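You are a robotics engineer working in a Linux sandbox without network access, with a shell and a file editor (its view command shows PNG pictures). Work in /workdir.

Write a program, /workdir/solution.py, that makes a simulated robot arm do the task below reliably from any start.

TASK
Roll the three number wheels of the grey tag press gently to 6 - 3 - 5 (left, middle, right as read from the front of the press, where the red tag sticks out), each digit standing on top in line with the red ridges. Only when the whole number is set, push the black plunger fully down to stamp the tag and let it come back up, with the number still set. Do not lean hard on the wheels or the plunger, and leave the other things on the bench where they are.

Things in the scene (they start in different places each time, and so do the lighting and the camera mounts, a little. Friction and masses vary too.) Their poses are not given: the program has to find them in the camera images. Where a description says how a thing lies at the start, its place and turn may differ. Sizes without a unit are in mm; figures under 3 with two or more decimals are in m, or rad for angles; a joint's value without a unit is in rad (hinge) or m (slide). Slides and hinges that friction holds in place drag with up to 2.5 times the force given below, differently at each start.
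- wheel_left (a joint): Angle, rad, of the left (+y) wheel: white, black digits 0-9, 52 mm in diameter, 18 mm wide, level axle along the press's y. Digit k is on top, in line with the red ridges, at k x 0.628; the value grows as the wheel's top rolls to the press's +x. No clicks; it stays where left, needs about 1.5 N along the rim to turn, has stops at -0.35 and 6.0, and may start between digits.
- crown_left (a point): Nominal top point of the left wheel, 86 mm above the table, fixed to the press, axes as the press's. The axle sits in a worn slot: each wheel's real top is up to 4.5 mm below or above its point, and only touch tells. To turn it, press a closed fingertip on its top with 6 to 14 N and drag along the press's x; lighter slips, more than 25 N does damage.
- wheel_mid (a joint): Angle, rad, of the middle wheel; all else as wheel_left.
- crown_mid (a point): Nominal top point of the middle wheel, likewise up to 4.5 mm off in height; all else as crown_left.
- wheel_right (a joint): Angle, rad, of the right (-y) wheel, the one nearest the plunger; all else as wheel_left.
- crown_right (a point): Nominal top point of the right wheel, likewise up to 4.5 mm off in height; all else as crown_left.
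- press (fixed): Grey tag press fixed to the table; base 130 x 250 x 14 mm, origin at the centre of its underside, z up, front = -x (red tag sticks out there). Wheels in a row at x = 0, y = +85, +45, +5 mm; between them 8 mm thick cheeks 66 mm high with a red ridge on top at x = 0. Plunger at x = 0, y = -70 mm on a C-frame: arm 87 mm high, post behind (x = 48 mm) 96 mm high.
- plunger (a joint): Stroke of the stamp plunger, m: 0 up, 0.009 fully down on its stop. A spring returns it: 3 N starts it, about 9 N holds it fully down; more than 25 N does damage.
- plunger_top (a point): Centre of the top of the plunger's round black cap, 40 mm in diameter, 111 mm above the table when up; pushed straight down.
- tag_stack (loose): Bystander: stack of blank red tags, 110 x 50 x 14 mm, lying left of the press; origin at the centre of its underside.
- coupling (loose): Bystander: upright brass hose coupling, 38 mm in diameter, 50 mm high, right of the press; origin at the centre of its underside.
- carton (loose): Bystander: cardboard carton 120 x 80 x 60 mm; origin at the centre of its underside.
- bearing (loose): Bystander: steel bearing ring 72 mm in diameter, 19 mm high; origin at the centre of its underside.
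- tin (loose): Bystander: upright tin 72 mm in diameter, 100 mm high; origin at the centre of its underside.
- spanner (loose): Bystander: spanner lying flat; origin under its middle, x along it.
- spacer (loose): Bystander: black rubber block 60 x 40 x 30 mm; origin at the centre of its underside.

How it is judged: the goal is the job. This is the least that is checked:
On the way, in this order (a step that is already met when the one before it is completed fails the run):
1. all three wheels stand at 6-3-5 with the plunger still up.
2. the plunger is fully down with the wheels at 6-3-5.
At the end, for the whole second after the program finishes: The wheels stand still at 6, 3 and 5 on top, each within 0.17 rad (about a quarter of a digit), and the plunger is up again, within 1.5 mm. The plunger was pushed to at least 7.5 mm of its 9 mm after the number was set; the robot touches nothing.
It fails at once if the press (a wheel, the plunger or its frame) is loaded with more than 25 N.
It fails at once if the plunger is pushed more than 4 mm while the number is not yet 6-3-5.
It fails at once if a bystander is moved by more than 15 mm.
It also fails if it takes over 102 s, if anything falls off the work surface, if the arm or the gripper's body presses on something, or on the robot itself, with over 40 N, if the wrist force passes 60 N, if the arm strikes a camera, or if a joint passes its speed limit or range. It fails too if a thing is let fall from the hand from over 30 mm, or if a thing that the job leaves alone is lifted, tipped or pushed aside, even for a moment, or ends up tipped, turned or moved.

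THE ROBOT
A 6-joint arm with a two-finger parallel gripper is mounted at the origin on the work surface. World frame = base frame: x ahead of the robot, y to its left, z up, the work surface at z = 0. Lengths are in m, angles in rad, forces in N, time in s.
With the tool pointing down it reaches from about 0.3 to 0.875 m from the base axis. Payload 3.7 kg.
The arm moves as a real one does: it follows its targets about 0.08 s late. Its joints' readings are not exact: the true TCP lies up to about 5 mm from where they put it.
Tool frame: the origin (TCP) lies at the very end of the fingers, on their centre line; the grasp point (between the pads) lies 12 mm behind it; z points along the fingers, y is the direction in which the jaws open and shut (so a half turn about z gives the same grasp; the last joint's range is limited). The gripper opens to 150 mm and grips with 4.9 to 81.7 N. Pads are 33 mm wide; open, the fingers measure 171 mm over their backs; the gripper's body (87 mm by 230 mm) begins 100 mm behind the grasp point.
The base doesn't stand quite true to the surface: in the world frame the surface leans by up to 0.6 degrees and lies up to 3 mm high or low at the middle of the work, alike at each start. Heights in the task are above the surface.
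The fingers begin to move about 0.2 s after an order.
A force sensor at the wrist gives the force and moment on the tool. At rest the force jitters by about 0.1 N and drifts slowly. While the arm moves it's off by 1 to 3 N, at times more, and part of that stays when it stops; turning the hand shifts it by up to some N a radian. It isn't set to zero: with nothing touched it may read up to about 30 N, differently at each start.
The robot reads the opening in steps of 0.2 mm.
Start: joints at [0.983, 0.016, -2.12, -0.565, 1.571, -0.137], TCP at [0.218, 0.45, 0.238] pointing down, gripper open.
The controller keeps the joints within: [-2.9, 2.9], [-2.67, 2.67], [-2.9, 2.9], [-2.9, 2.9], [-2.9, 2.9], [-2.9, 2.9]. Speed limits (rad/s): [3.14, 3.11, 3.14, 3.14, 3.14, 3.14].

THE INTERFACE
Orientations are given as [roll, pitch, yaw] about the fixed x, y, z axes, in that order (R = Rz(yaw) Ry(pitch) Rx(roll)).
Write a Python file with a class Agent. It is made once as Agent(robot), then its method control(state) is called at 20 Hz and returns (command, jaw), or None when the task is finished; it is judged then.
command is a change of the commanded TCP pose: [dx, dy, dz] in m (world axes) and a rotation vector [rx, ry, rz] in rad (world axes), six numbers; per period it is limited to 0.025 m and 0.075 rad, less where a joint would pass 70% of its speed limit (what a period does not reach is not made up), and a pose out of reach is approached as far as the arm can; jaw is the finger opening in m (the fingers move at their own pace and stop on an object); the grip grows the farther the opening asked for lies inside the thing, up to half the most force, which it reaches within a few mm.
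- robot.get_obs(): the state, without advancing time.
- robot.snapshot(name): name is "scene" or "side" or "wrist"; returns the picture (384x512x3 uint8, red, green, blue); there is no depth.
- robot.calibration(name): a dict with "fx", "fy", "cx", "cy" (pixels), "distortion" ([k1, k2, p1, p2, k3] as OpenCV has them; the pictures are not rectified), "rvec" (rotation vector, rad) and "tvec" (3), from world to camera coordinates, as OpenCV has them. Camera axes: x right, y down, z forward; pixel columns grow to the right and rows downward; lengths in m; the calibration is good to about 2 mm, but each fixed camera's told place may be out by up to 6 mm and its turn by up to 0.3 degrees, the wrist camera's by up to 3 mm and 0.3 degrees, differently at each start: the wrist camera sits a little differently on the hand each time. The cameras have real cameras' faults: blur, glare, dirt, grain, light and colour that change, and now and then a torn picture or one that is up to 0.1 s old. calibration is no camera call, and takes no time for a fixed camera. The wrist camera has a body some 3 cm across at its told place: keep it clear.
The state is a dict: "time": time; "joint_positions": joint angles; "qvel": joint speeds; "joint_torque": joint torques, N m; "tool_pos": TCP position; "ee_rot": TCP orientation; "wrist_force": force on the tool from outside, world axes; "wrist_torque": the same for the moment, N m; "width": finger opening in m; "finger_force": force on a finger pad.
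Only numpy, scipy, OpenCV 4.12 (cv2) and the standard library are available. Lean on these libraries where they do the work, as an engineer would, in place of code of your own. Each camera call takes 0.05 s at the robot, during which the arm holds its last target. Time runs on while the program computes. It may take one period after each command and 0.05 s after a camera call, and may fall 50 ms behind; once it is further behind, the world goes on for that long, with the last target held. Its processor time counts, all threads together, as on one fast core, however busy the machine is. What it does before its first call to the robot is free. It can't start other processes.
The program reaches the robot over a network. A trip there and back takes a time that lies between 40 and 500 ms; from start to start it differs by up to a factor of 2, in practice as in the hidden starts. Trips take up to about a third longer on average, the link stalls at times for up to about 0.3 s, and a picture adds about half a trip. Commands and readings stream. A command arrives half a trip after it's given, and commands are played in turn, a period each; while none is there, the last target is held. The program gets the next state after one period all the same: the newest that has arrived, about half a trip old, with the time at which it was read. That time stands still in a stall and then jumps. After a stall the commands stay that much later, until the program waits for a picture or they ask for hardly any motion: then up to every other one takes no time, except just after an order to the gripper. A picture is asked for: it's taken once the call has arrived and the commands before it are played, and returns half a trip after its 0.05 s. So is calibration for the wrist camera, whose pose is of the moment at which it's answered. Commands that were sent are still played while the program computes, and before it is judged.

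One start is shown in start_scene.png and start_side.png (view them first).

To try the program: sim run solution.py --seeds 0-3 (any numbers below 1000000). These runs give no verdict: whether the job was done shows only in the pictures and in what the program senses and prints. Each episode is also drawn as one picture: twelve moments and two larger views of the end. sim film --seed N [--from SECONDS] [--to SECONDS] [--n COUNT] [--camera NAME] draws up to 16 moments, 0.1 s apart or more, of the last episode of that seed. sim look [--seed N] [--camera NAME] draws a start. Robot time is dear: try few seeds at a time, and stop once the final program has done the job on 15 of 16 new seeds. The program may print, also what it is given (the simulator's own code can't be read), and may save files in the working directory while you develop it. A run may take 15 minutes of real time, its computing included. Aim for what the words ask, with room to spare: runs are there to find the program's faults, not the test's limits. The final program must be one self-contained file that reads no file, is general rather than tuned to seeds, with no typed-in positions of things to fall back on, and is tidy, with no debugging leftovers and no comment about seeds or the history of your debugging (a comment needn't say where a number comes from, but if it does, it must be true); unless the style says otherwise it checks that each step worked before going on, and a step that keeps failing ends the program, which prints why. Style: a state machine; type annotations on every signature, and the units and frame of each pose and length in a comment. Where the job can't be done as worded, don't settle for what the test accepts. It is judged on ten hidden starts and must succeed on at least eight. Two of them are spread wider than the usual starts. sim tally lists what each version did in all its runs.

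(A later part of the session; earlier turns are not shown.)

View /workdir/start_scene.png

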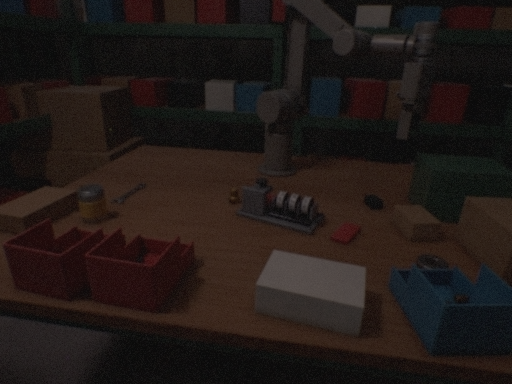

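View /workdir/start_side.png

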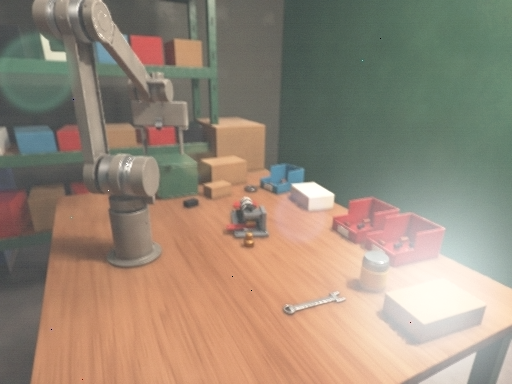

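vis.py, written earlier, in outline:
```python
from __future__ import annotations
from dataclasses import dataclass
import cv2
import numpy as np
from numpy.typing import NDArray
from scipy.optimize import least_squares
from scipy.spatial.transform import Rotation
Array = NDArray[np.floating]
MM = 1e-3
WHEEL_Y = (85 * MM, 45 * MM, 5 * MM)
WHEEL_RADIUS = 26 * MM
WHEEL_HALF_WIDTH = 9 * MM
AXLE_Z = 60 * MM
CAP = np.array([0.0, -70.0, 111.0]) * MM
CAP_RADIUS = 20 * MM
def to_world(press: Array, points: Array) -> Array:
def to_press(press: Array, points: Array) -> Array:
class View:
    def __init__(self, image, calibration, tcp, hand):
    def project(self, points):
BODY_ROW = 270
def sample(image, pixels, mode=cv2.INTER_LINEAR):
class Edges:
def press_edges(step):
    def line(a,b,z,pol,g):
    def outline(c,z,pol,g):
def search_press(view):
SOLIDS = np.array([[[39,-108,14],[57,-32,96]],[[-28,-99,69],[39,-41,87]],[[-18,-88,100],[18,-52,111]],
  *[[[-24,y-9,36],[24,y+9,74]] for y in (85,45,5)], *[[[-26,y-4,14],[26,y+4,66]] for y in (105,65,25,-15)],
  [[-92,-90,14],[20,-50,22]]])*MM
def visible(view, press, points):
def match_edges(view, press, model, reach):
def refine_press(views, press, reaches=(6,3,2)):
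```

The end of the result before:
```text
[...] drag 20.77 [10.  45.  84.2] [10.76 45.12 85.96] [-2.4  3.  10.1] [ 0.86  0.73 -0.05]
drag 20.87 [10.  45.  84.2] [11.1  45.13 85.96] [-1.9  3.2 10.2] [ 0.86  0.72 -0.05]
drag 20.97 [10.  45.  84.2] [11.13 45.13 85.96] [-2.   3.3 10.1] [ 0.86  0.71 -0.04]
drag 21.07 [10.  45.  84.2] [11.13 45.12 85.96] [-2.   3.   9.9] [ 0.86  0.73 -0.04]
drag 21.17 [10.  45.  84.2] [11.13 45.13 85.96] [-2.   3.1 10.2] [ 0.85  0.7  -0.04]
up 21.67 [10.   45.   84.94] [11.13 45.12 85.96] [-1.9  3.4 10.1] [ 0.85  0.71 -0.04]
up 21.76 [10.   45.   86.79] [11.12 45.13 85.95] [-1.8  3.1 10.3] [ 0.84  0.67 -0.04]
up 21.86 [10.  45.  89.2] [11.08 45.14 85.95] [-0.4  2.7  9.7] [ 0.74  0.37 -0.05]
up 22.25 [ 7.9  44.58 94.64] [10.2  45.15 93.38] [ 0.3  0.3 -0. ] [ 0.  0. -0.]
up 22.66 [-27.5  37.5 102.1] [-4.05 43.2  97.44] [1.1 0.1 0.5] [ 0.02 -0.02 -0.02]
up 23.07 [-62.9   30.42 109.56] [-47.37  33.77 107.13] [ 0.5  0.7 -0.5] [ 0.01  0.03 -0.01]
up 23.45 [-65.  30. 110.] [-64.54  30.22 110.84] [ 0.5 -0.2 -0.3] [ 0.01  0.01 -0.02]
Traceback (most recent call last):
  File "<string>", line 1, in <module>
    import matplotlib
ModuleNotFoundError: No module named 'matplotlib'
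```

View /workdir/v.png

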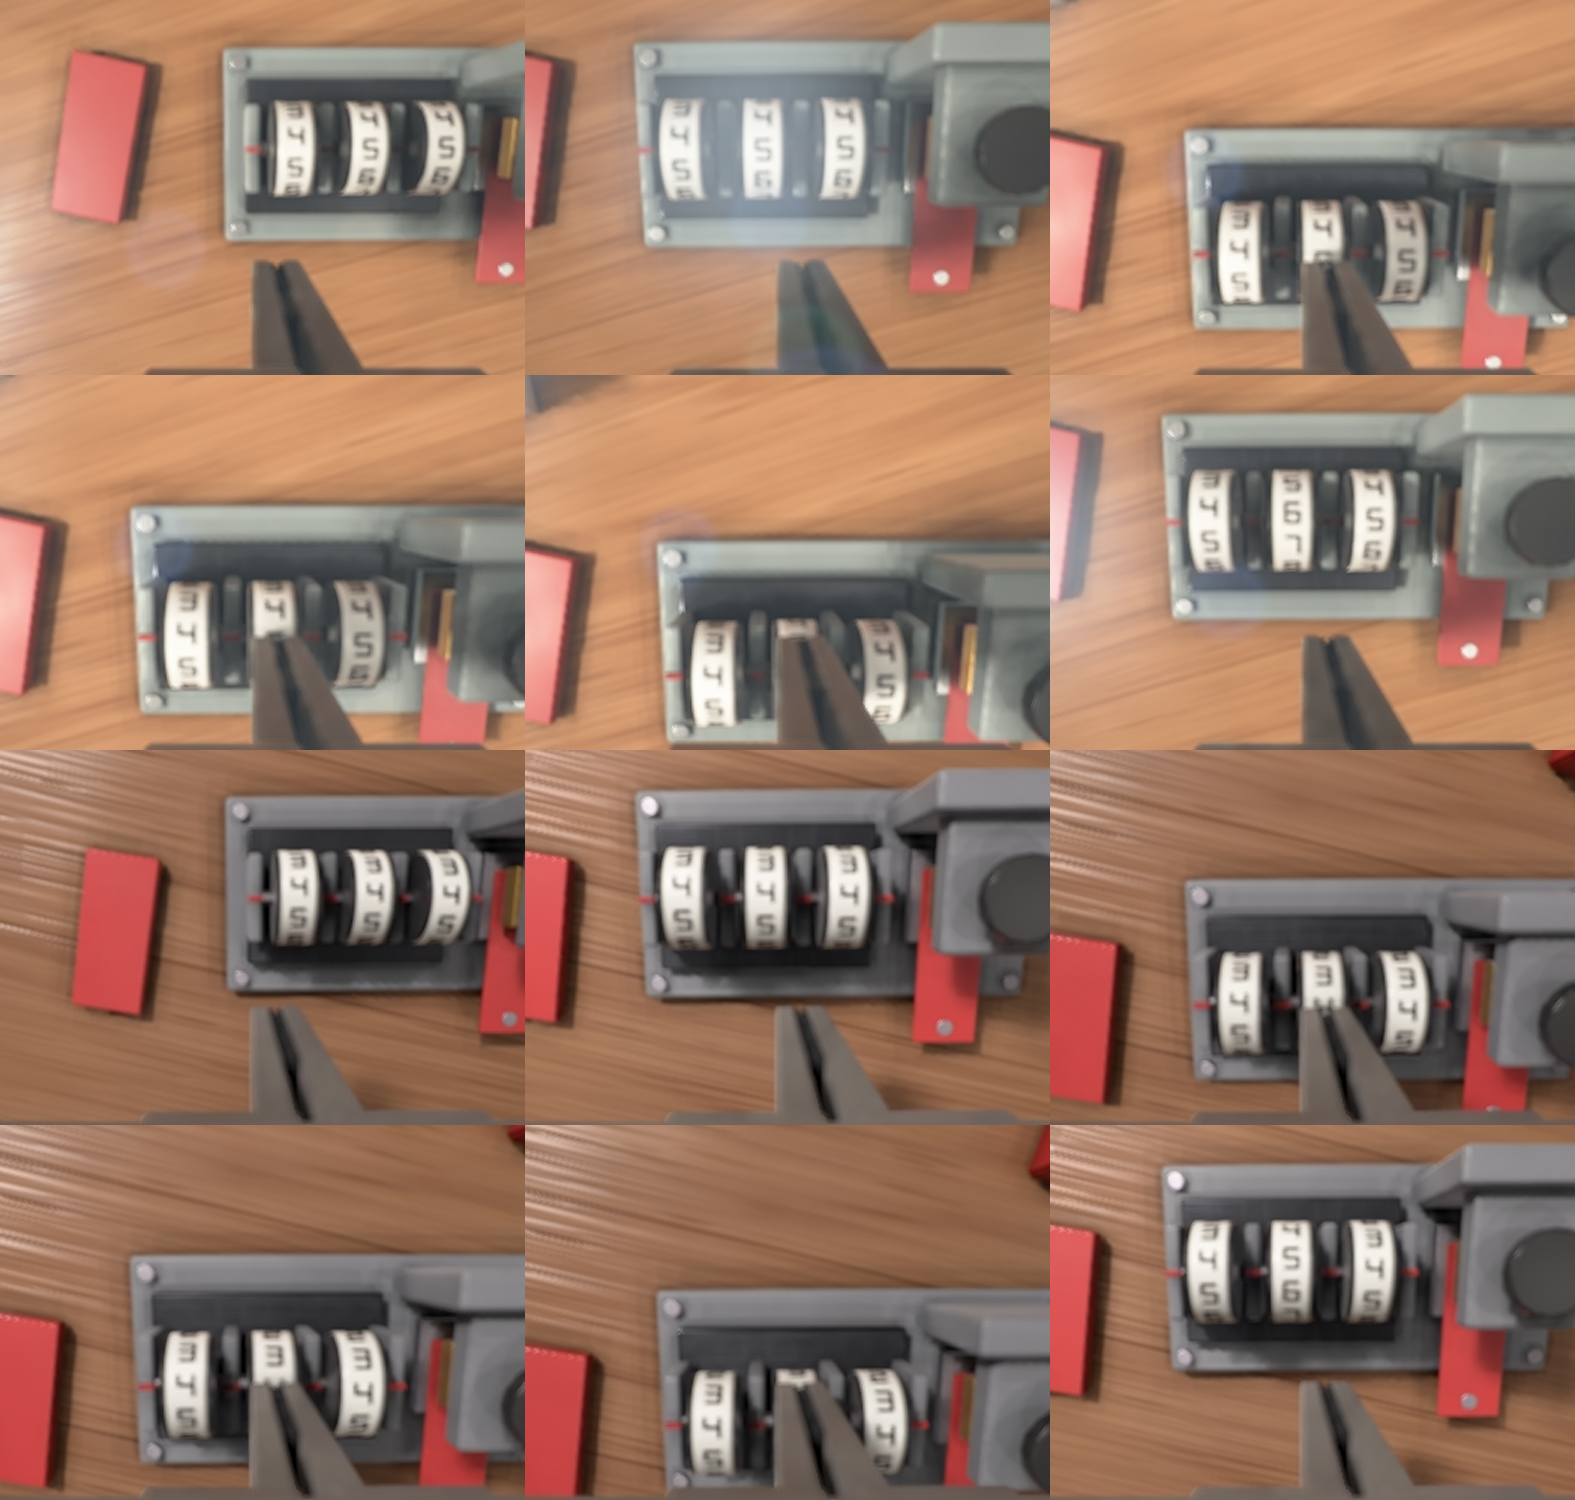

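```bash
cd /workdir; cat > t3.py <<'E'
import pickle,cv2,numpy as np,sys
from vis import *
rows=[]
for f in sys.argv[1:]:
    log,pics,q=pickle.load(open(f,'rb')); row=[]
    for k in (3,7):
        n,im,c,st=pics[k]; v=View(im,c,st['tool_pos'],Rotation.from_euler('xyz',st['ee_rot']))
        qq=refine_press([v],q,(3,2))[0]
        for y in WHEEL_Y:
            S,Y=np.meshgrid(np.arange(35,-35,-.1)*MM,np.arange(13,-13,-.1)*MM,indexing='ij'); a=S/WHEEL_RADIUS
            P=np.stack([WHEEL_RADIUS*np.sin(a),y+Y,AXLE_Z+WHEEL_RADIUS*np.cos(a)],-1)
            r=sample(im,v.project(to_world(qq,P)),cv2.INTER_LANCZOS4)[:,:,::-1].copy()
            r[::50,::5]=(0,255,0); r[::5,30::50]=(0,255,0)
            row.append(r)
    rows.append(np.hstack(row))
cv2.imwrite('v.png',np.vstack(rows))
E
python3 t3.py d/q49728.pkl d/q53276.pkl
```

View /workdir/v.png

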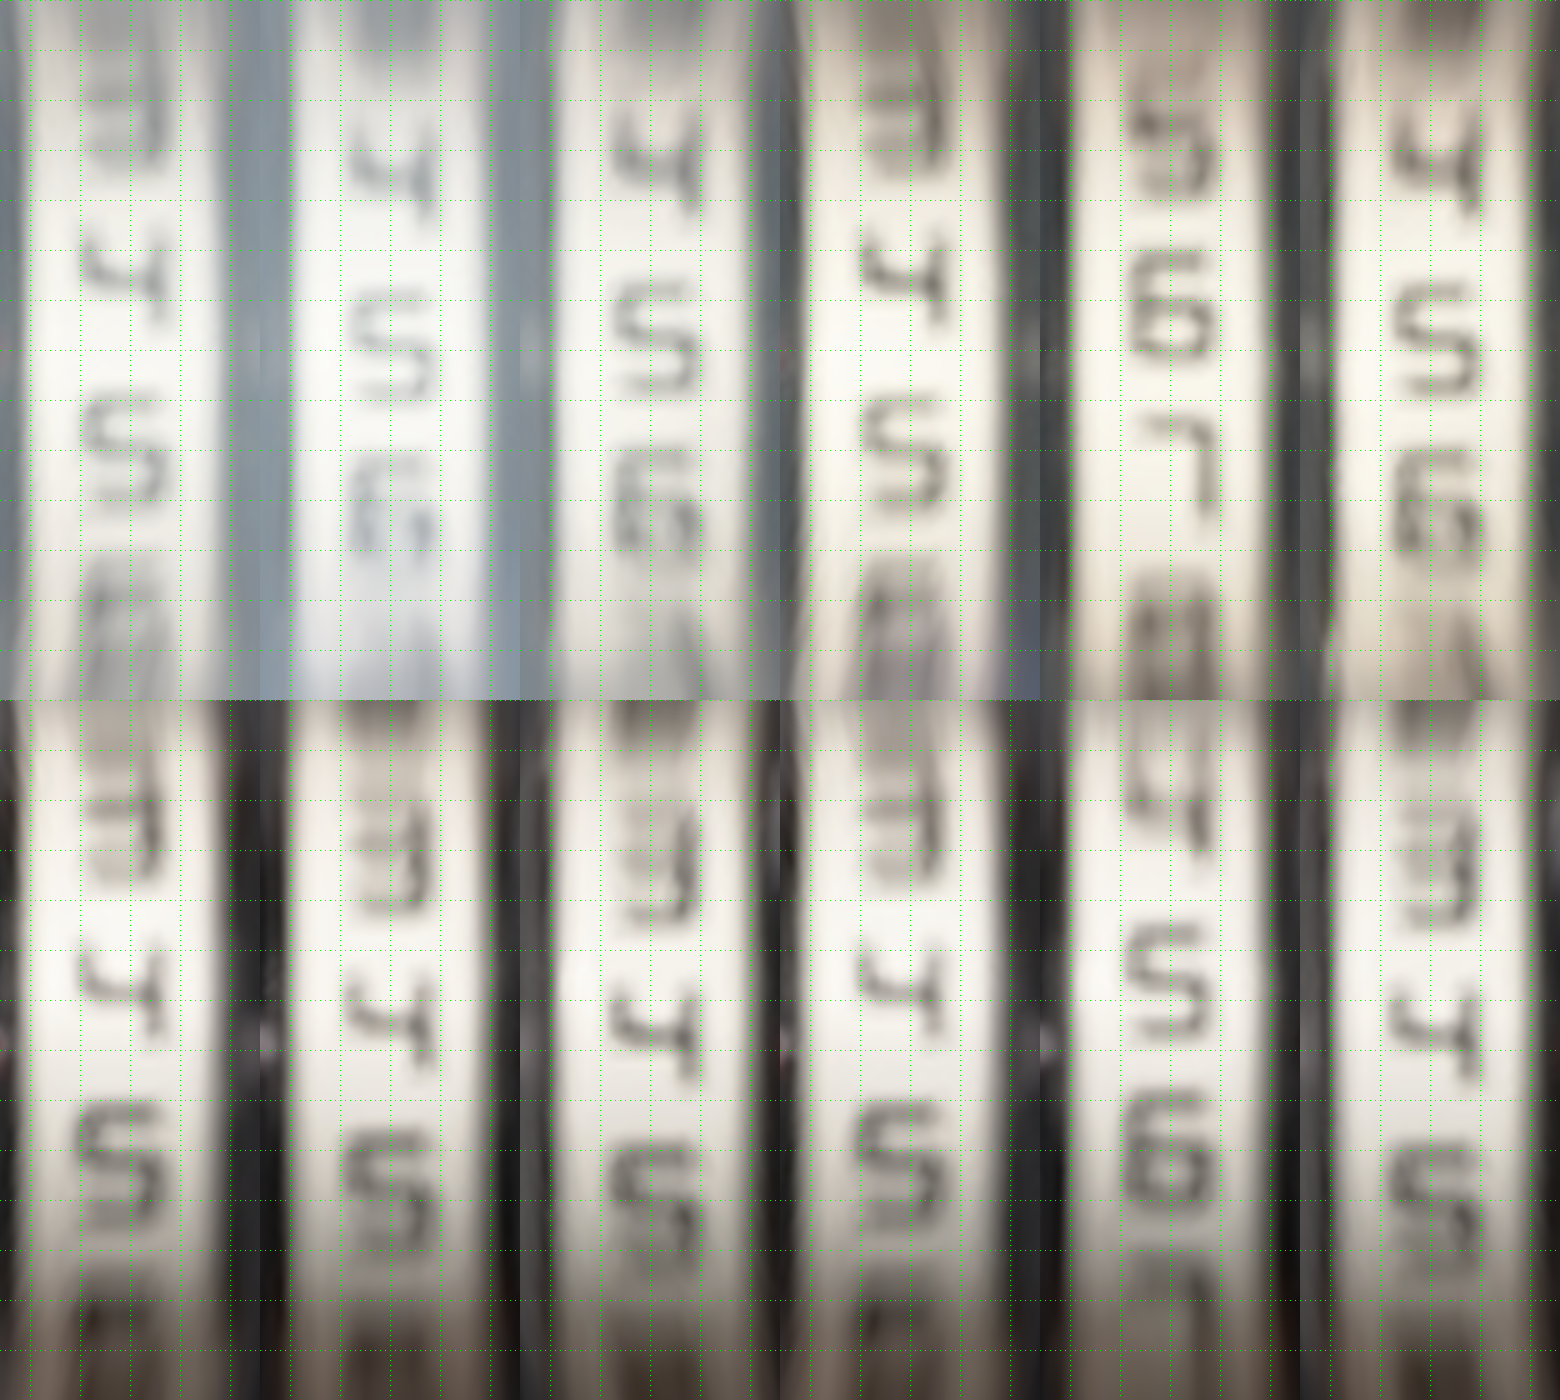

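```bash
cd /workdir; cat > solution.py <<'E'
"""Set the tag press to 6-3-5 and stamp the tag.

The wrist camera finds the press by its edges and reads the wheels; the closed
fingertips roll each wheel under force control and then push the plunger.

Lengths are in m, angles in rad, forces in N and times in s, unless noted. Frames:
  world  the robot's base frame.
  press  origin under the middle of the press's base, z up, front = -x.
  tool   origin at the TCP, z along the fingers.
A "press pose" is [x, y, z, yaw] of the press frame in the world frame.
"""
from __future__ import annotations

from collections.abc import Callable, Generator
from dataclasses import dataclass
from enum import Enum, auto
from typing import Any

import cv2
import numpy as np
from numpy.typing import ArrayLike, NDArray
from scipy.optimize import least_squares
from scipy.spatial.transform import Rotation

Array = NDArray[Any]
MM = 1e-3  # m

# ---- The job ----
NUMBER = (6, 3, 5)
WHEEL_NAMES = ("left", "middle", "right")
DIGIT_ANGLE = 2 * np.pi / 10  # rad
LOWEST_ANGLE = -0.32  # rad; readings are wrapped to one turn from here, between the stops
ANGLE_TOLERANCE = 0.07  # rad

# ---- The press (m, press frame) ----
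WHEEL_Y = (85 * MM, 45 * MM, 5 * MM)
WHEEL_RADIUS = 26 * MM
WHEEL_HALF_WIDTH = 9 * MM
AXLE_Z = 60 * MM
CAP_TOP = np.array([0, -70, 111]) * MM
CAP_RADIUS = 20 * MM
PLUNGER_STROKE = 9 * MM
# Straight edges: corners (x, y) in mm running anticlockwise, height in mm, and polarity
# (+1 brighter outside, 0 either way).
OUTLINES = (
    ([(65, -125), (65, 125), (-65, 125), (-65, -125), (65, -125)], 14, 0),  # base
    ([(42, -20), (42, 112), (-42, 112), (-42, -20)], 20, 1),  # dark tray
    ([(-45, -50), (-92, -50), (-92, -90), (-45, -90)], 22, 0),  # red tag
    ([(39, -108), (57, -108), (57, -32), (39, -32)], 96, 0),  # post
    ([(36, -41), (-28, -41), (-28, -99), (36, -99)], 87, 0),  # arm
)
# Boxes that can hide an edge from the camera: low and high corner.
SOLIDS = MM * np.array([
    [[39, -108, 14], [57, -32, 96]],  # post
    [[-28, -99, 69], [39, -41, 87]],  # arm
    [[-18, -88, 100], [18, -52, 111]],  # cap
    [[-92, -90, 14], [20, -50, 22]],  # tag
    *[[[-24, y - 9, 36], [24, y + 9, 74]] for y in (85, 45, 5)],  # wheels
    *[[[-26, y - 4, 14], [26, y + 4, 66]] for y in (105, 65, 25, -15)],  # cheeks
])
# Seven-segment digits: the ends of each segment in mm, (right, down) from the digit's centre.
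SEGMENTS = {
    "a": ((-3.5, -5), (3.5, -5)), "b": ((3.5, -5), (3.5, 0)), "c": ((3.5, 0), (3.5, 5)),
    "d": ((-3.5, 5), (3.5, 5)), "e": ((-3.5, 0), (-3.5, 5)), "f": ((-3.5, -5), (-3.5, 0)),
    "g": ((-3.5, 0), (3.5, 0)),
}
DIGITS = ("abcdef", "bc", "abdeg", "abcdg", "bcfg", "acdfg", "acdefg", "abc", "abcdefg", "abcdfg")

# ---- Vision ----
BODY_ROW = 270  # px; the gripper's body fills the wrist picture below this row
FINGER_BOX = MM * np.array(  # m, tool frame; encloses the closed fingers
    [[x, y, z] for x in (-20, 20) for y in (-15, 15) for z in (2, -110)])
RIM_ROWS = 400  # rows of the unrolled rim in one turn
RIM_STEP = 2 * np.pi / RIM_ROWS  # rad a row
RIM_CELL = RIM_STEP * WHEEL_RADIUS  # m, side of a cell of the unrolled rim
RIM_HALF_ROWS = 58  # rows read on each side of a wheel's top
INK_HALF_COLUMNS = 13  # columns read on each side of a rim's centre line
MIN_SEARCH_SCORE = 0.42
MIN_EDGE_SHARE = 0.35  # share of the visible model edges that a good fit finds
MIN_DIGIT_SCORE = 0.5  # correlation with the digit strip
MIN_DIGIT_MARGIN = 0.08  # lead over the best other digit
# TCP places (m, world frame) from which the wrist camera sweeps the bench ahead of the robot.
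SURVEY_PLACES = ((0.50, 0.0, 0.34), (0.50, 0.2, 0.34), (0.50, -0.2, 0.34),
                 (0.62, 0.0, 0.34), (0.40, 0.0, 0.34))
# Camera places (m, press frame) for fitting the press and for reading the wheels.
FIT_PLACES = ((0.0, -0.03, 0.36), (0.0, 0.09, 0.33))
READ_PLACES = ((0.0, 0.045, 0.312), (0.0, 0.085, 0.312), (0.02, 0.025, 0.312),
               (-0.03, 0.06, 0.312), (0.0, 0.14, 0.312), (0.03, 0.10, 0.312))

# ---- Motion and touch ----
PERIOD = 0.05  # s
SERVO_LAG = 0.12  # s for the arm to follow a command that has arrived
TRAVEL_SPEED = 0.25  # m/s, mean
TURN_SPEED = 0.7  # rad/s, mean
SEARCH_HEIGHT = 11 * MM  # m; a surface not yet touched lies within this of its nominal height
CLEARANCE = 3.5 * MM  # m above a wheel between strokes
TOUCH_SPEED = 5 * MM  # m/s
TOUCH_LEAD = 1.4 * MM  # m that the command may run ahead of the last reading before contact
TOUCH_FORCE = 2.5  # N
STIFFNESS = 6.5 / MM  # N/m of the arm pressing down
ROLL_FORCE = 9.5  # N
ROLL_SPEED = 14 * MM  # m/s, mean
MAX_STROKE = 20 * MM  # m; keeps the wheel's top under the 33 mm long fingertips
FORCE_LOOP_TIME = 2.5  # time constant of the force loop, in link delays
STAMP_FORCE = 12.0  # N; more than the spring can give, so the plunger is on its stop
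STAMP_FORCE_LIMIT = 16.0  # N
CREEP_SPEED = 1.5 * MM  # m/s
ABORT_FORCE = 20.0  # N
MAX_FAILURES = 3  # of any one step
MAX_ROLLS = 5  # of any one wheel
TIME_LIMIT = 96.0  # s


def to_world(press: Array, points: ArrayLike) -> Array:
    """Map points (m) from the press frame to the world frame."""
    return np.asarray(points) @ Rotation.from_euler("z", press[3]).as_matrix().T + press[:3]


def to_press(press: Array, points: ArrayLike) -> Array:
    """Map points (m) from the world frame to the press frame."""
    return (np.asarray(points) - press[:3]) @ Rotation.from_euler("z", press[3]).as_matrix()


def pointing_down(yaw: float) -> Rotation:
    """Tool orientation (world frame) with the fingers down and the tool's x at yaw (rad)."""
    return Rotation.from_euler("xyz", [np.pi, 0.0, yaw])


def sample(image: Array, pixels: Array, mode: int = cv2.INTER_LINEAR) -> Array:
    """Values of an image on a grid of (column, row) places; zero outside it."""
    return cv2.remap(image, pixels.astype(np.float32), None, mode)


class WristCamera:
    """The wrist camera's lens and its mount on the tool."""

    def __init__(self, calibration: dict[str, Any], state: dict[str, Any]) -> None:
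        self.matrix = np.array([[calibration["fx"], 0, calibration["cx"]],
                                [0, calibration["fy"], calibration["cy"]], [0, 0, 1]])
        self.rectify = cv2.initUndistortRectifyMap(
            self.matrix, np.asarray(calibration["distortion"]), None, self.matrix,
            (512, 384), cv2.CV_32FC2)[0]
        tool = Rotation.from_euler("xyz", state["ee_rot"])
        camera = Rotation.from_rotvec(calibration["rvec"]).inv()
        self.turn = tool.inv() * camera  # camera frame to tool frame
        centre = -camera.apply(calibration["tvec"])  # m, world frame
        self.place = tool.inv().apply(centre - state["tool_pos"])  # m, tool frame


class View:
    """A rectified wrist picture with the pose from which it was taken."""

    def __init__(self, picture: Array, camera: WristCamera, state: dict[str, Any]) -> None:
        tool = Rotation.from_euler("xyz", state["ee_rot"])
        self.centre = state["tool_pos"] + tool.apply(camera.place)  # m, world frame
        self.projection = camera.matrix @ (tool * camera.turn).inv().as_matrix()
        self.image = cv2.remap(picture.astype(np.float32), camera.rectify, None,
                               cv2.INTER_CUBIC, borderMode=cv2.BORDER_REPLICATE)
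        self.smooth = cv2.GaussianBlur(self.image, (0, 0), 0.8)
        self.clear = np.zeros(picture.shape[:2], np.uint8)  # 1 where the hand hides nothing
        self.clear[3:BODY_ROW, 3:-3] = 1
        fingers = self.project(state["tool_pos"] + tool.apply(FINGER_BOX))
        cv2.fillConvexPoly(self.clear, cv2.convexHull(fingers.astype(np.int32)), 0)

    def project(self, points: Array) -> Array:
        """Pixels (column, row) of points (m, world frame)."""
        rays = (points - self.centre) @ self.projection.T
        return rays[..., :2] / rays[..., 2:]


@dataclass
class Edges:
    """Points along the press's edges, all in the press frame."""

    points: Array  # m
    tangents: Array  # unit vectors along the edge
    normals: Array  # level unit vectors across it, outwards
    polarity: Array  # +1 brighter outside, -1 brighter inside, 0 either way


def press_edges(spacing: float) -> Edges:
    """Sample the press's edges every spacing (m); the cap and wheels twice as densely."""
    rows = []
    for corners, height, polarity in OUTLINES:
        path = np.array([[x, y, height] for x, y in corners]) * MM
        for start, end in zip(path, path[1:]):
            length = np.linalg.norm(end - start)
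            along = (end - start) / length
            count = max(2, int(length / spacing))
            for share in (np.arange(count) + 0.5) / count:
                rows.append([*(start + share * (end - start)), *along,
                             along[1], -along[0], 0, polarity])
    for angle in np.arange(0, 2 * np.pi, spacing / 2 / CAP_RADIUS):
        out = np.array([np.cos(angle), np.sin(angle), 0])
        rows.append([*(CAP_TOP + CAP_RADIUS * out), -out[1], out[0], 0, *out, 1])
    for y in WHEEL_Y:
        for side in (-1, 1):
            for angle in np.linspace(-1, 1, int(4 * WHEEL_RADIUS / spacing)):
                sin, cos = np.sin(angle), np.cos(angle)
                rows.append([WHEEL_RADIUS * sin, y + side * WHEEL_HALF_WIDTH,
                             AXLE_Z + WHEEL_RADIUS * cos, cos, 0, -sin, 0, side, 0, -1])
    table = np.array(rows)
    return Edges(table[:, :3], table[:, 3:6], table[:, 6:9], table[:, 9])


def edge_field(view: View, xs: Array, ys: Array, height: float) -> Array:
    """Edge directions on the level grid xs by ys at a height (all m, world frame).

    Four planes: the doubled direction (cos, sin), which ignores polarity, and the
    direction towards the brighter side (x, y). All saturate with contrast.
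    """
    pixels = view.project(np.stack(np.meshgrid(xs, ys, [height], indexing="ij"), -1)[:, :, 0])
    top = np.log(np.maximum(sample(view.smooth, pixels), 0) + 12)
    clear = cv2.erode(sample(view.clear, pixels, cv2.INTER_NEAREST), None)[..., None]
    dx = cv2.Sobel(top, -1, 0, 1, scale=1 / 8) * clear
    dy = cv2.Sobel(top, -1, 1, 0, scale=1 / 8) * clear
    xx, yy, xy = (dx * dx).mean(2), (dy * dy).mean(2), (dx * dy).mean(2)
    energy = xx + yy + 0.04 ** 2
    return np.stack([(xx - yy) / energy, 2 * xy / energy,
                     dx.mean(2) / np.sqrt(energy), dy.mean(2) / np.sqrt(energy)])


def search_press(view: View, model: Edges) -> tuple[Array, float]:
    """Try every place and yaw in view; return the best press pose and its score (up to 1)."""
    cell, margin = 3 * MM, 50  # m; cells that hold the press's half diagonal
    xs = view.centre[0] + np.arange(-0.39, 0.33, cell)  # m, world frame
    ys = view.centre[1] + np.arange(-0.48, 0.48, cell)  # m, world frame
    heights = np.array([16, 80, 91, 111]) * MM  # m, press frame
    fields = [edge_field(view, xs, ys, height) for height in heights]
    levels = np.abs(model.points[:, 2:] - heights).argmin(1)
    rows, columns = len(xs) - 2 * margin, len(ys) - 2 * margin
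    best, best_score = np.zeros(4), -1.0
    for yaw in np.radians(np.arange(-90, 91, 3)):
        turn = np.array([0, 0, 0, yaw])
        cells = np.rint(to_world(turn, model.points) / cell).astype(int) + margin
        normals = to_world(turn, model.normals)
        scores = np.zeros((rows, columns), np.float32)
        for (i, j, _), (nx, ny, _), sign, level in zip(cells, normals, model.polarity, levels):
            field = fields[level][:, i:i + rows, j:j + columns]
            if sign:
                scores += cv2.addWeighted(field[2], sign * nx, field[3], sign * ny, 0)
            else:
                scores += cv2.addWeighted(field[0], nx * nx - ny * ny, field[1], 2 * nx * ny, 0)
        _, score, _, (j, i) = cv2.minMaxLoc(scores)
        if score > best_score:
            best, best_score = np.array([xs[i + margin], ys[j + margin], 0, yaw]), score
    return best, best_score / len(levels)


def visible(view: View, press: Array, points: Array) -> Array:
    """Which points (m, press frame) neither the press nor the hand hides."""
    rays = to_press(press, view.centre) - points
    rays /= np.linalg.norm(rays, axis=1, keepdims=True)
    crossings = (SOLIDS - points[:, None, None]) / (rays[:, None, None] + 1e-12)  # m
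    enter, leave = crossings.min(2).max(2), crossings.max(2).min(2)
    hidden = ((enter < leave) & (enter > 3 * MM)).any(1)
    pixels = view.project(to_world(press, points))
    return ~hidden & (sample(view.clear, pixels[None], cv2.INTER_NEAREST)[0] > 0)


@dataclass
class Matches:
    """Model edge points paired with the edges found in one view."""

    view: View
    points: Array  # m, press frame
    pixels: Array  # px, where the edge was found
    normals: Array  # unit vectors across the edge, in the picture
    sought: int

    def misses(self, press: Array) -> Array:
        """Distances (px) across the edges between the model at this pose and the picture."""
        return ((self.view.project(to_world(press, self.points)) - self.pixels)
                * self.normals).sum(1)


def match_edges(view: View, press: Array, model: Edges, reach: float) -> Matches:
    """Find the strongest edge within reach (px) across each visible model edge point."""
    shown = visible(view, press, model.points)
    points, polarity = model.points[shown], model.polarity[shown, None]
    if not shown.any():
        raise StepFailed("the press is out of view")
    pixels = view.project(to_world(press, points))
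    along = view.project(to_world(press, points + MM * model.tangents[shown])) - pixels
    along /= np.linalg.norm(along, axis=1, keepdims=True)
    out = view.project(to_world(press, points + MM * model.normals[shown])) - pixels
    across = along[:, ::-1] * [1, -1]
    across *= np.sign((out * across).sum(1, keepdims=True))
    offsets = np.arange(-reach - 1, reach + 1.01, 0.25)  # px
    lines = pixels[:, None] + offsets[:, None] * across[:, None]
    profiles = np.mean([sample(view.smooth, lines + shift * along[:, None], cv2.INTER_CUBIC)
                        for shift in (-1.5, 0, 1.5)], axis=0)
    steps, offsets = profiles[:, 8:] - profiles[:, :-8], offsets[4:-4]
    strength = np.where(polarity, polarity * steps.mean(2), np.sqrt((steps ** 2).mean(2)))
    peak = (strength * np.exp(-0.5 * (offsets / (1.5 * reach)) ** 2)).argmax(1)
    found = (peak > 0) & (peak < len(offsets) - 1) & (strength[np.arange(len(peak)), peak] > 5)
    edges = pixels + offsets[peak, None] * across
    return Matches(view, points[found], edges[found], across[found], len(points))


def fit_press(views: list[View], press: Array, model: Edges) -> tuple[Array, float]:
    """Refine a press pose on the views' edges; also return the share of edges that fit."""
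    for reach in (6, 3, 2):  # px
        matches = [match_edges(view, press, model, reach) for view in views]
        if sum(len(match.points) for match in matches) < 30:
            return press, 0.0
        fit = least_squares(lambda pose: np.concatenate([m.misses(pose) for m in matches]),
                            press, loss="cauchy", f_scale=reach / 4, x_scale=[1, 1, 1, 10],
                            max_nfev=10)
        press = fit.x
    return press, np.count_nonzero(np.abs(fit.fun) < 1) / sum(m.sought for m in matches)


def even_contrast(ink: Array, floor: float) -> Array:
    """Scale an unrolled rim so that pale and dark digits count alike; floor keeps noise low."""
    power = cv2.GaussianBlur((ink ** 2).mean(1, keepdims=True), (1, 0), 0, sigmaY=14)
    return ink / np.sqrt(power + floor ** 2)


def digit_strip() -> Array:
    """The ink of an unrolled rim, digit 0 centred on row RIM_HALF_ROWS, wrapped at both ends."""
    zoom = 8
    scale = zoom * MM / RIM_CELL  # px a mm
    width = 2 * INK_HALF_COLUMNS + 1
    strip = np.zeros((3 * RIM_ROWS * zoom, width * zoom), np.uint8)
    for index, segments in enumerate(DIGITS * 3):
        centre = np.array([width / 2, index * RIM_ROWS / 10 + 0.5]) * zoom - 0.5
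        for name in segments:
            ends = np.rint(centre + scale * np.array(SEGMENTS[name])).astype(int).tolist()
            cv2.line(strip, ends[0], ends[1], 1, round(1.6 * scale))
    ink = cv2.resize(strip.astype(np.float32), (width, 3 * RIM_ROWS), interpolation=cv2.INTER_AREA)
    ink = even_contrast(cv2.GaussianBlur(ink, (0, 0), 0.8 * MM / RIM_CELL), 0.01)
    return ink[RIM_ROWS - RIM_HALF_ROWS:2 * RIM_ROWS + RIM_HALF_ROWS]


def score_wheel(view: View, press: Array, wheel_y: float, strip: Array) -> Array:
    """Correlate the wheel at wheel_y (m, press frame) with the strip; entry i is i * RIM_STEP."""
    slack, blank = 3, 4  # columns of sideways play; columns of bare rim beside the digits
    half = INK_HALF_COLUMNS + blank
    angles, sideways = np.meshgrid(np.arange(RIM_HALF_ROWS, -RIM_HALF_ROWS - 1, -1) * RIM_STEP,
                                   np.arange(half + slack, -half - slack - 1, -1) * RIM_CELL,
                                   indexing="ij")
    rim = np.stack([WHEEL_RADIUS * np.sin(angles), wheel_y + sideways,
                    AXLE_Z + WHEEL_RADIUS * np.cos(angles)], -1)  # m, press frame
    grey = sample(view.image, view.project(to_world(press, rim)), cv2.INTER_CUBIC).mean(2)
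    curves = []
    for shift in range(2 * slack + 1):
        band = cv2.GaussianBlur(grey[:, shift:shift + 2 * half + 1], (0, 0), 0.8)
        bare = np.maximum(band[:, :blank + 1].max(1), band[:, -blank - 1:].max(1))
        white = cv2.GaussianBlur(bare[:, None], (1, 0), 0, sigmaY=3) + 1
        ink = even_contrast(1 - band[:, blank:-blank] / white, 0.02)
        curves.append(cv2.matchTemplate(strip, ink, cv2.TM_CCOEFF_NORMED)[:, 0])
    return max(curves, key=np.max)


def best_angle(scores: Array) -> float | None:
    """The wheel angle (rad) that a score curve shows, or None if it is in doubt."""
    peak = int(scores.argmax())
    rival = np.roll(scores, -peak)[RIM_ROWS // 20:-RIM_ROWS // 20].max()
    if scores[peak] < MIN_DIGIT_SCORE or scores[peak] - rival < MIN_DIGIT_MARGIN:
        return None
    return (peak * RIM_STEP - LOWEST_ANGLE) % (2 * np.pi) + LOWEST_ANGLE


class StepFailed(Exception):
    """A step's check did not pass."""


class State(Enum):
    SURVEY = auto()  # find the press from high above
    LOCATE = auto()  # fit its pose from close by
    READ = auto()  # read the wheels and choose what is next
    ROLL = auto()  # roll one wheel
    STAMP = auto()  # push the plunger and let it up
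    DONE = auto()
    FAILED = auto()


# Generators that yield one TCP step (m, world frame, then a rotation vector in rad) a period.
Motion = Generator[Array, None, None]
Step = Generator[Array, None, State]
Probe = Generator[Array, None, float]

RETRY_FROM = {State.SURVEY: State.SURVEY, State.LOCATE: State.SURVEY, State.READ: State.READ,
              State.ROLL: State.READ, State.STAMP: State.READ}


class Arm:
    """Motion and touch primitives that allow for the link's delay and stalls."""

    def __init__(self, state: dict[str, Any], trip: float) -> None:
        self.state = state
        self.fresh = True  # whether the state is newer than the last period's
        self.delay = trip + SERVO_LAG  # s from a command to the reading of its effect
        self.target = np.array(state["tool_pos"])  # m, world frame; commanded TCP
        self.turn = Rotation.from_euler("xyz", state["ee_rot"])  # world frame; commanded
        self.zero = np.array(state["wrist_force"])  # N, world frame; read with nothing touched

    def update(self, state: dict[str, Any]) -> None:
        self.fresh = state["time"] > self.state["time"]
        self.state = state

    @property
    def height(self) -> float:
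        """Measured TCP height (m, world frame)."""
        return float(self.state["tool_pos"][2])

    @property
    def load(self) -> float:
        """Force (N) with which the fingertips press down."""
        return float(self.state["wrist_force"][2] - self.zero[2])

    def check_force(self) -> None:
        force = np.linalg.norm(self.state["wrist_force"] - self.zero)
        if force > ABORT_FORCE:
            raise StepFailed(f"the contact force rose to {force:.0f} N")

    def step(self, shift: ArrayLike = (0, 0, 0), turn: ArrayLike = (0, 0, 0)) -> Array:
        """Command for a shift (m) and a rotation vector (rad), both in the world frame."""
        self.target = self.target + shift
        self.turn = Rotation.from_rotvec(turn) * self.turn
        return np.concatenate([shift, turn]).astype(float)

    def hold(self, duration: float) -> Motion:
        """Stand still for a duration (s), not counting stalls."""
        left = int(np.ceil(duration / PERIOD))
        while left:
            yield self.step()
            left -= self.fresh

    @staticmethod
    def shares(duration: float) -> Array:
        """Share of a smooth move of this duration (s) that falls in each period."""
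        phase = np.linspace(0, 1, int(np.ceil(duration / PERIOD)) + 1)
        return np.diff(phase ** 2 * (3 - 2 * phase))

    def move(self, goal: Array, yaw: float | None = None) -> Motion:
        """Go straight to goal (m, world frame), and turn to yaw (rad) if one is given."""
        shift = goal - self.target
        turn = np.zeros(3) if yaw is None else (pointing_down(yaw) * self.turn.inv()).as_rotvec()
        distance = np.linalg.norm(shift)
        duration = max(0.3 + 2 * np.sqrt(distance), distance / TRAVEL_SPEED,
                       np.linalg.norm(turn) / TURN_SPEED)
        for share in self.shares(duration):
            yield self.step(share * shift, share * turn)

    def rise_to(self, height: float) -> Motion:
        """Go straight up to a height (m, world frame) if below it."""
        if self.target[2] < height - 0.5 * MM:
            yield from self.move(np.array([*self.target[:2], height]))

    def settle(self) -> Motion:
        """Wait until the readings show the TCP at rest on its target."""
        for _ in range(60):
            before = self.state["tool_pos"]
            yield from self.hold(PERIOD)
            now = self.state["tool_pos"]
            if np.linalg.norm(now - before) < 0.15 * MM and \
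                    np.linalg.norm(now - self.target) < 2 * MM:
                return
        self.target = np.array(self.state["tool_pos"])
        self.turn = Rotation.from_euler("xyz", self.state["ee_rot"])
        raise StepFailed("the arm did not reach its target")

    def tare(self) -> Motion:
        """Zero the force reading; the fingertips must be clear."""
        yield from self.settle()
        readings = []
        for _ in range(3):
            yield from self.hold(PERIOD)
            readings.append(self.state["wrist_force"])
        self.zero = np.mean(readings, axis=0)

    def touch(self, floor: float) -> Probe:
        """Go down until contact; return the measured height there (m, world frame, as floor).

        The command stays within TOUCH_LEAD of the last reading, which bounds the
        force of the contact however late the readings come.
        """
        yield from self.tare()
        offset = self.height - self.target[2]  # m, servo error at rest
        deadline = self.state["time"] + 12
        while self.load < TOUCH_FORCE:
            self.check_force()
            if self.height < floor or self.state["time"] > deadline:
                raise StepFailed("nothing was felt at the expected height")
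            room = self.target[2] - (self.height - offset - TOUCH_LEAD)
            yield self.step((0, 0, -np.clip(room, 0, TOUCH_SPEED * PERIOD)))
        return self.height

    def bear_down(self) -> Motion:
        """Bring the contact force close to ROLL_FORCE."""
        for _ in range(6):
            yield from self.hold(self.delay)
            self.check_force()
            excess = self.load - ROLL_FORCE
            if abs(excess) < 2:
                return
            for share in self.shares(2 * PERIOD):
                yield self.step((0, 0, share * np.clip(excess / STIFFNESS, -0.8 * MM, MM)))
        raise StepFailed("the force on the wheel did not settle")

    def drag(self, shift: Array) -> Motion:
        """Move by a level shift (m, world frame) while holding ROLL_FORCE."""
        gain = PERIOD / (STIFFNESS * FORCE_LOOP_TIME * self.delay)  # m/N a period
        for share in self.shares(0.2 + np.linalg.norm(shift) / ROLL_SPEED):
            self.check_force()
            rise = gain * np.clip(self.load - ROLL_FORCE, -4, 8) if self.fresh else 0.0
            yield self.step(share * shift + (0, 0, rise))
        yield from self.hold(SERVO_LAG)

    def push_to_stop(self, top: float) -> Probe:
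        """Push the plunger home from top (m, world frame); return how far it went (m)."""
        while True:
            self.check_force()
            travel = top - self.height
            home = self.load > STAMP_FORCE and travel > PLUNGER_STROKE - MM
            if home or self.load > STAMP_FORCE_LIMIT:
                break
            if top - self.target[2] > 2 * PLUNGER_STROKE:
                raise StepFailed("the plunger's stop was not felt")
            near = top - self.target[2] > PLUNGER_STROKE or self.load > STAMP_FORCE - 3
            speed = CREEP_SPEED if near else TOUCH_SPEED
            yield self.step((0, 0, -speed * PERIOD * self.fresh))
        yield from self.hold(self.delay + 0.2)
        return top - self.height

    def release(self, top: float) -> Probe:
        """Rise past top; return the height at which contact ended (both m, world frame)."""
        readings = []
        deadline = self.state["time"] + 10
        while self.height < top + 2 * MM and self.state["time"] < deadline:
            readings.append((self.height, self.load))
            yield self.step((0, 0, 1.5 * TOUCH_SPEED * PERIOD * self.fresh))
        free = self.load
        return max((height for height, load in readings if load > free + 1.2), default=-np.inf)


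class Agent:
    """State machine: SURVEY, LOCATE, READ, (ROLL, READ) until set, STAMP, READ, DONE."""

    def __init__(self, robot: Any) -> None:
        cv2.setNumThreads(1)
        self.coarse_model = press_edges(10 * MM)
        self.fine_model = press_edges(4 * MM)
        self.strip = digit_strip()
        self.robot = robot
        state = robot.get_obs()
        self.camera = WristCamera(robot.calibration("wrist"), state)
        now = robot.get_obs()
        self.arm = Arm(now, trip=max(now["time"] - state["time"], 0.15))
        self.press = np.zeros(4)  # press pose, world frame; set by SURVEY
        self.errors = np.zeros(3)  # rad that each wheel has yet to turn; set by READ
        self.wheel = 0  # the wheel to roll next
        self.tops: dict[int, float] = {}  # m, world frame; TCP height at each touched wheel
        self.rolls = [0, 0, 0]
        self.stamped = False
        self.failures = dict.fromkeys(State, 0)
        self.program = self.run()

    def control(self, state: dict[str, Any]) -> tuple[Array, float] | None:
        self.arm.update(state)
        command = next(self.program, None)
        return None if command is None else (command, 0.0)  # the jaws stay shut

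    def run(self) -> Motion:
        steps: dict[State, Callable[[], Step]] = {
            State.SURVEY: self.survey, State.LOCATE: self.locate, State.READ: self.read,
            State.ROLL: self.roll, State.STAMP: self.stamp}
        state = State.SURVEY
        while state in steps:
            try:
                state = yield from steps[state]()
            except StepFailed as reason:
                print(f"{state.name} failed: {reason}")
                yield from self.arm.rise_to(self.arm.height + 20 * MM)
                self.failures[state] += 1
                if self.failures[state] < MAX_FAILURES:
                    state = RETRY_FROM[state]
                else:
                    print(f"Giving up: {state.name} failed {MAX_FAILURES} times.")
                    state = State.FAILED
            if state in steps and self.arm.state["time"] > TIME_LIMIT:
                print(f"Giving up before {state.name}: out of time.")
                state = State.FAILED
        if state is State.DONE:
            print("Done: the number is set and the tag is stamped.")

    def look(self) -> Generator[Array, None, View]:
        """Take a wrist picture once the arm is at rest."""
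        yield from self.arm.settle()
        picture = self.robot.snapshot("wrist")
        return View(picture, self.camera, self.robot.get_obs())

    def look_from(self, place: ArrayLike) -> Generator[Array, None, View]:
        """Take a picture with the camera at place (m, press frame)."""
        yaw = self.press[3]
        goal = to_world(self.press, place) - pointing_down(yaw).apply(self.camera.place)
        yield from self.arm.move(goal, yaw)
        return (yield from self.look())

    def survey(self) -> Step:
        for place in SURVEY_PLACES:
            yield from self.arm.move(np.array(place), 0.0)
            view = yield from self.look()
            press, score = search_press(view, self.coarse_model)
            if score < MIN_SEARCH_SCORE:
                continue
            press, share = fit_press([view], press, self.fine_model)
            if share > MIN_EDGE_SHARE:
                self.press = press * [1, 1, 0, 1]  # its height is not reliable from so far
                return State.LOCATE
        raise StepFailed("the press was not found")

    def locate(self) -> Step:
        views = []
        for place in FIT_PLACES:
            views.append((yield from self.look_from(place)))
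        press, share = fit_press(views, self.press, self.fine_model)
        if share < MIN_EDGE_SHARE or np.linalg.norm(press[:3] - self.press[:3]) > 15 * MM:
            raise StepFailed("the close pictures do not fit the press")
        self.press = press
        return State.READ

    def read(self) -> Step:
        """Read the wheels. To be judged set, each needs two pictures that agree."""
        wanted = np.array(NUMBER) * DIGIT_ANGLE
        readings: list[list[float]] = [[], [], []]  # rad
        for place in READ_PLACES:
            view = yield from self.look_from(place)
            press, share = fit_press([view], self.press, self.fine_model)
            if share < MIN_EDGE_SHARE or np.linalg.norm(press[:3] - self.press[:3]) > 6 * MM:
                continue
            for angles, y in zip(readings, WHEEL_Y):
                angle = best_angle(score_wheel(view, press, y, self.strip))
                if angle is not None:
                    angles.append(angle)
            confirmed = 0
            for wheel, angles in enumerate(readings):
                if not angles:
                    continue
                median = np.median(angles)
                agreeing = np.count_nonzero(np.abs(angles - median) < ANGLE_TOLERANCE / 2)
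                self.errors[wheel] = wanted[wheel] - median
                if abs(self.errors[wheel]) <= ANGLE_TOLERANCE:
                    confirmed += agreeing >= 2
                elif agreeing >= (2 if self.rolls[wheel] else 1):
                    return self.choose(wheel)
            if confirmed == len(NUMBER):
                return State.DONE if self.stamped else State.STAMP
        raise StepFailed("the wheels could not be read")

    def choose(self, wheel: int) -> State:
        """Make this the wheel to roll, unless it has had all its tries."""
        if self.rolls[wheel] == MAX_ROLLS:
            print(f"Giving up: the {WHEEL_NAMES[wheel]} wheel is still "
                  f"{self.errors[wheel]:.2f} rad off after {MAX_ROLLS} tries.")
            return State.FAILED
        self.wheel = wheel
        self.rolls[wheel] += 1
        self.stamped = False
        return State.ROLL

    def roll(self) -> Step:
        """Turn the chosen wheel by its error, in equal strokes centred on its top."""
        arm, wheel = self.arm, self.wheel
        arc = self.errors[wheel] * WHEEL_RADIUS  # m along the press's x
        count = int(np.ceil(abs(arc) / MAX_STROKE))
        crown = to_world(self.press, (0, WHEEL_Y[wheel], AXLE_Z + WHEEL_RADIUS))  # m, world
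        stroke = to_world(self.press, (arc / count, 0, 0)) - self.press[:3]  # m, world
        start = crown - stroke / 2  # m, world frame
        clear = crown[2] + SEARCH_HEIGHT  # m, world frame; above every wheel
        yield from arm.move(np.array([*start[:2], clear + 2 * MM]), self.press[3])
        for _ in range(count):
            hover = self.tops[wheel] + CLEARANCE if wheel in self.tops else clear
            yield from arm.move(np.array([*start[:2], hover]))
            self.tops[wheel] = yield from arm.touch(crown[2] - SEARCH_HEIGHT)
            yield from arm.bear_down()
            yield from arm.drag(stroke)
            yield from arm.rise_to(self.tops[wheel] + CLEARANCE)
        yield from arm.rise_to(clear + 2 * MM)
        return State.READ

    def stamp(self) -> Step:
        arm = self.arm
        cap = to_world(self.press, CAP_TOP)  # m, world frame
        clear = cap[2] + 2 * SEARCH_HEIGHT  # m, world frame
        yield from arm.rise_to(clear)
        yield from arm.move(np.array([*cap[:2], clear]), self.press[3])
        yield from arm.move(cap + (0, 0, SEARCH_HEIGHT))
        top = yield from arm.touch(cap[2] - SEARCH_HEIGHT)
        travel = yield from arm.push_to_stop(top)
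        returned = yield from arm.release(top)
        yield from arm.rise_to(clear)
        yield from arm.move(to_world(self.press, (-0.065, 0.0, clear - self.press[2])))
        if travel < PLUNGER_STROKE - MM:
            raise StepFailed(f"the plunger went only {travel / MM:.1f} mm down")
        if returned < top - 1.5 * MM:
            raise StepFailed("the plunger did not come back up")
        self.stamped = True
        return State.READ
E
cat > t4.py <<'E'
import pickle,cv2,numpy as np,sys,time
from solution import *
cv2.setNumThreads(1)
strip=digit_strip(); M=press_edges(.004); C=press_edges(.01)
def rd(v,q):
    o=[]
    for y in WHEEL_Y:
        s=score_wheel(v,q,y,strip); p=s.argmax(); o.append('%.2f (%.2f %.2f)'%(p/40,s[p],s[p]-np.roll(s,-p)[20:-20].max()))
    return o
for f in ['d/p0.pkl','d/p1.pkl','d/p2.pkl','d/q49728.pkl','d/q53276.pkl']:
    pics=pickle.load(open(f,'rb'))[1]; q=None
    for n,im,c,st in pics:
        if n!='wrist': continue
        v=View(im,WristCamera(c,st),st)
        if q is None: t=time.time(); q,s=search_press(v,C); print(f,s,time.time()-t)
        t=time.time(); q,sh=fit_press([v],q,M); print(q.round(4),round(sh,2),rd(v,q),round(time.time()-t,2))
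E
python3 t4.py
```

```text
d/p0.pkl 0.5519246202834109 0.7782068252563477
[0.4926 0.1633 0.0008 0.4508] 0.66 ['4.28 (0.76 0.24)', '4.97 (0.74 0.21)', '2.98 (0.75 0.25)'] 0.1
[0.4928 0.1638 0.0008 0.4481] 0.58 ['4.25 (0.82 0.23)', '4.95 (0.81 0.22)', '2.98 (0.81 0.27)'] 0.1
d/p1.pkl 0.6845245361328125 0.538102388381958
[ 0.5683 -0.0804 -0.002  -0.3024] 0.74 ['4.42 (0.79 0.24)', '5.03 (0.84 0.24)', '5.10 (0.83 0.24)'] 0.06
[ 0.5682 -0.0798 -0.0014 -0.2992] 0.68 ['4.45 (0.83 0.24)', '5.00 (0.88 0.25)', '5.08 (0.88 0.23)'] 0.06
d/p2.pkl 0.6618628968583776 0.5774028301239014
[ 5.29e-01 -7.31e-02 -2.00e-04 -3.11e-02] 0.61 ['4.38 (0.42 0.02)', '4.80 (0.47 0.13)', '5.00 (0.45 0.07)'] 0.09
[ 5.288e-01 -7.370e-02 -5.000e-04 -3.240e-02] 0.55 ['3.30 (0.50 0.08)', '4.78 (0.71 0.21)', '4.92 (0.69 0.20)'] 0.11
d/q49728.pkl 0.6803490821351397 0.7963502407073975
[ 0.5686 -0.0807 -0.003  -0.3014] 0.77 ['4.42 (0.75 0.24)', '5.03 (0.79 0.27)', '5.08 (0.79 0.24)'] 0.11
[ 0.5674 -0.0783 -0.0009 -0.2963] 0.61 ['4.42 (0.79 0.24)', '5.03 (0.84 0.25)', '5.08 (0.85 0.25)'] 0.11
[ 5.679e-01 -7.870e-02 -3.000e-04 -2.982e-01] 0.66 ['4.40 (0.81 0.22)', '5.00 (0.85 0.26)', '5.05 (0.88 0.26)'] 0.09
[ 0.5677 -0.0782 -0.0016 -0.3005] 0.63 ['4.40 (0.81 0.23)', '5.00 (0.86 0.24)', '5.08 (0.87 0.24)'] 0.09
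[ 0.5678 -0.0784 -0.0013 -0.2989] 0.63 ['4.33 (0.78 0.25)', '0.00 (0.54 0.08)', '5.03 (0.85 0.23)'] 0.08
[ 0.568  -0.0784 -0.0011 -0.2971] 0.64 ['4.33 (0.77 0.24)', '0.05 (0.47 0.06)', '5.03 (0.86 0.26)'] 0.08
[ 0.5676 -0.0784 -0.0012 -0.2976] 0.68 ['4.33 (0.75 0.24)', '1.85 (0.41 0.07)', '5.03 (0.76 0.25)'] 0.09
[ 0.5678 -0.0783 -0.0017 -0.3011] 0.64 ['4.38 (0.82 0.24)', '6.28 (0.86 0.10)', '5.05 (0.87 0.25)'] 0.1
d/q53276.pkl 0.6663208657122673 0.9384419918060303
[ 0.5866 -0.0665 -0.0011  0.2292] 0.72 ['4.33 (0.69 0.23)', '4.17 (0.69 0.26)', '4.05 (0.71 0.24)'] 0.11
[ 0.5849 -0.0661  0.0021  0.2363] 0.67 ['4.38 (0.78 0.18)', '4.20 (0.79 0.21)', '4.12 (0.79 0.25)'] 0.12
[ 5.867e-01 -6.660e-02  5.000e-04  2.332e-01] 0.65 ['4.33 (0.83 0.24)', '4.15 (0.82 0.24)', '4.05 (0.82 0.26)'] 0.1
[ 5.860e-01 -6.630e-02  2.000e-04  2.318e-01] 0.63 ['4.33 (0.83 0.22)', '4.15 (0.82 0.26)', '4.08 (0.82 0.24)'] 0.11
[ 5.865e-01 -6.630e-02  3.000e-04  2.307e-01] 0.63 ['4.22 (0.77 0.24)', '0.10 (0.54 0.06)', '4.03 (0.82 0.25)'] 0.09
[ 5.866e-01 -6.620e-02  5.000e-04  2.303e-01] 0.64 ['4.22 (0.77 0.23)', '0.12 (0.51 0.05)', '4.00 (0.82 0.24)'] 0.09
[ 5.868e-01 -6.620e-02  5.000e-04  2.340e-01] 0.59 ['4.20 (0.77 0.23)', '1.90 (0.35 0.04)', '3.98 (0.72 0.13)'] 0.09
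[ 5.860e-01 -6.630e-02  3.000e-04  2.312e-01] 0.63 ['4.33 (0.83 0.23)', '5.40 (0.87 0.17)', '4.08 (0.82 0.25)'] 0.1
```

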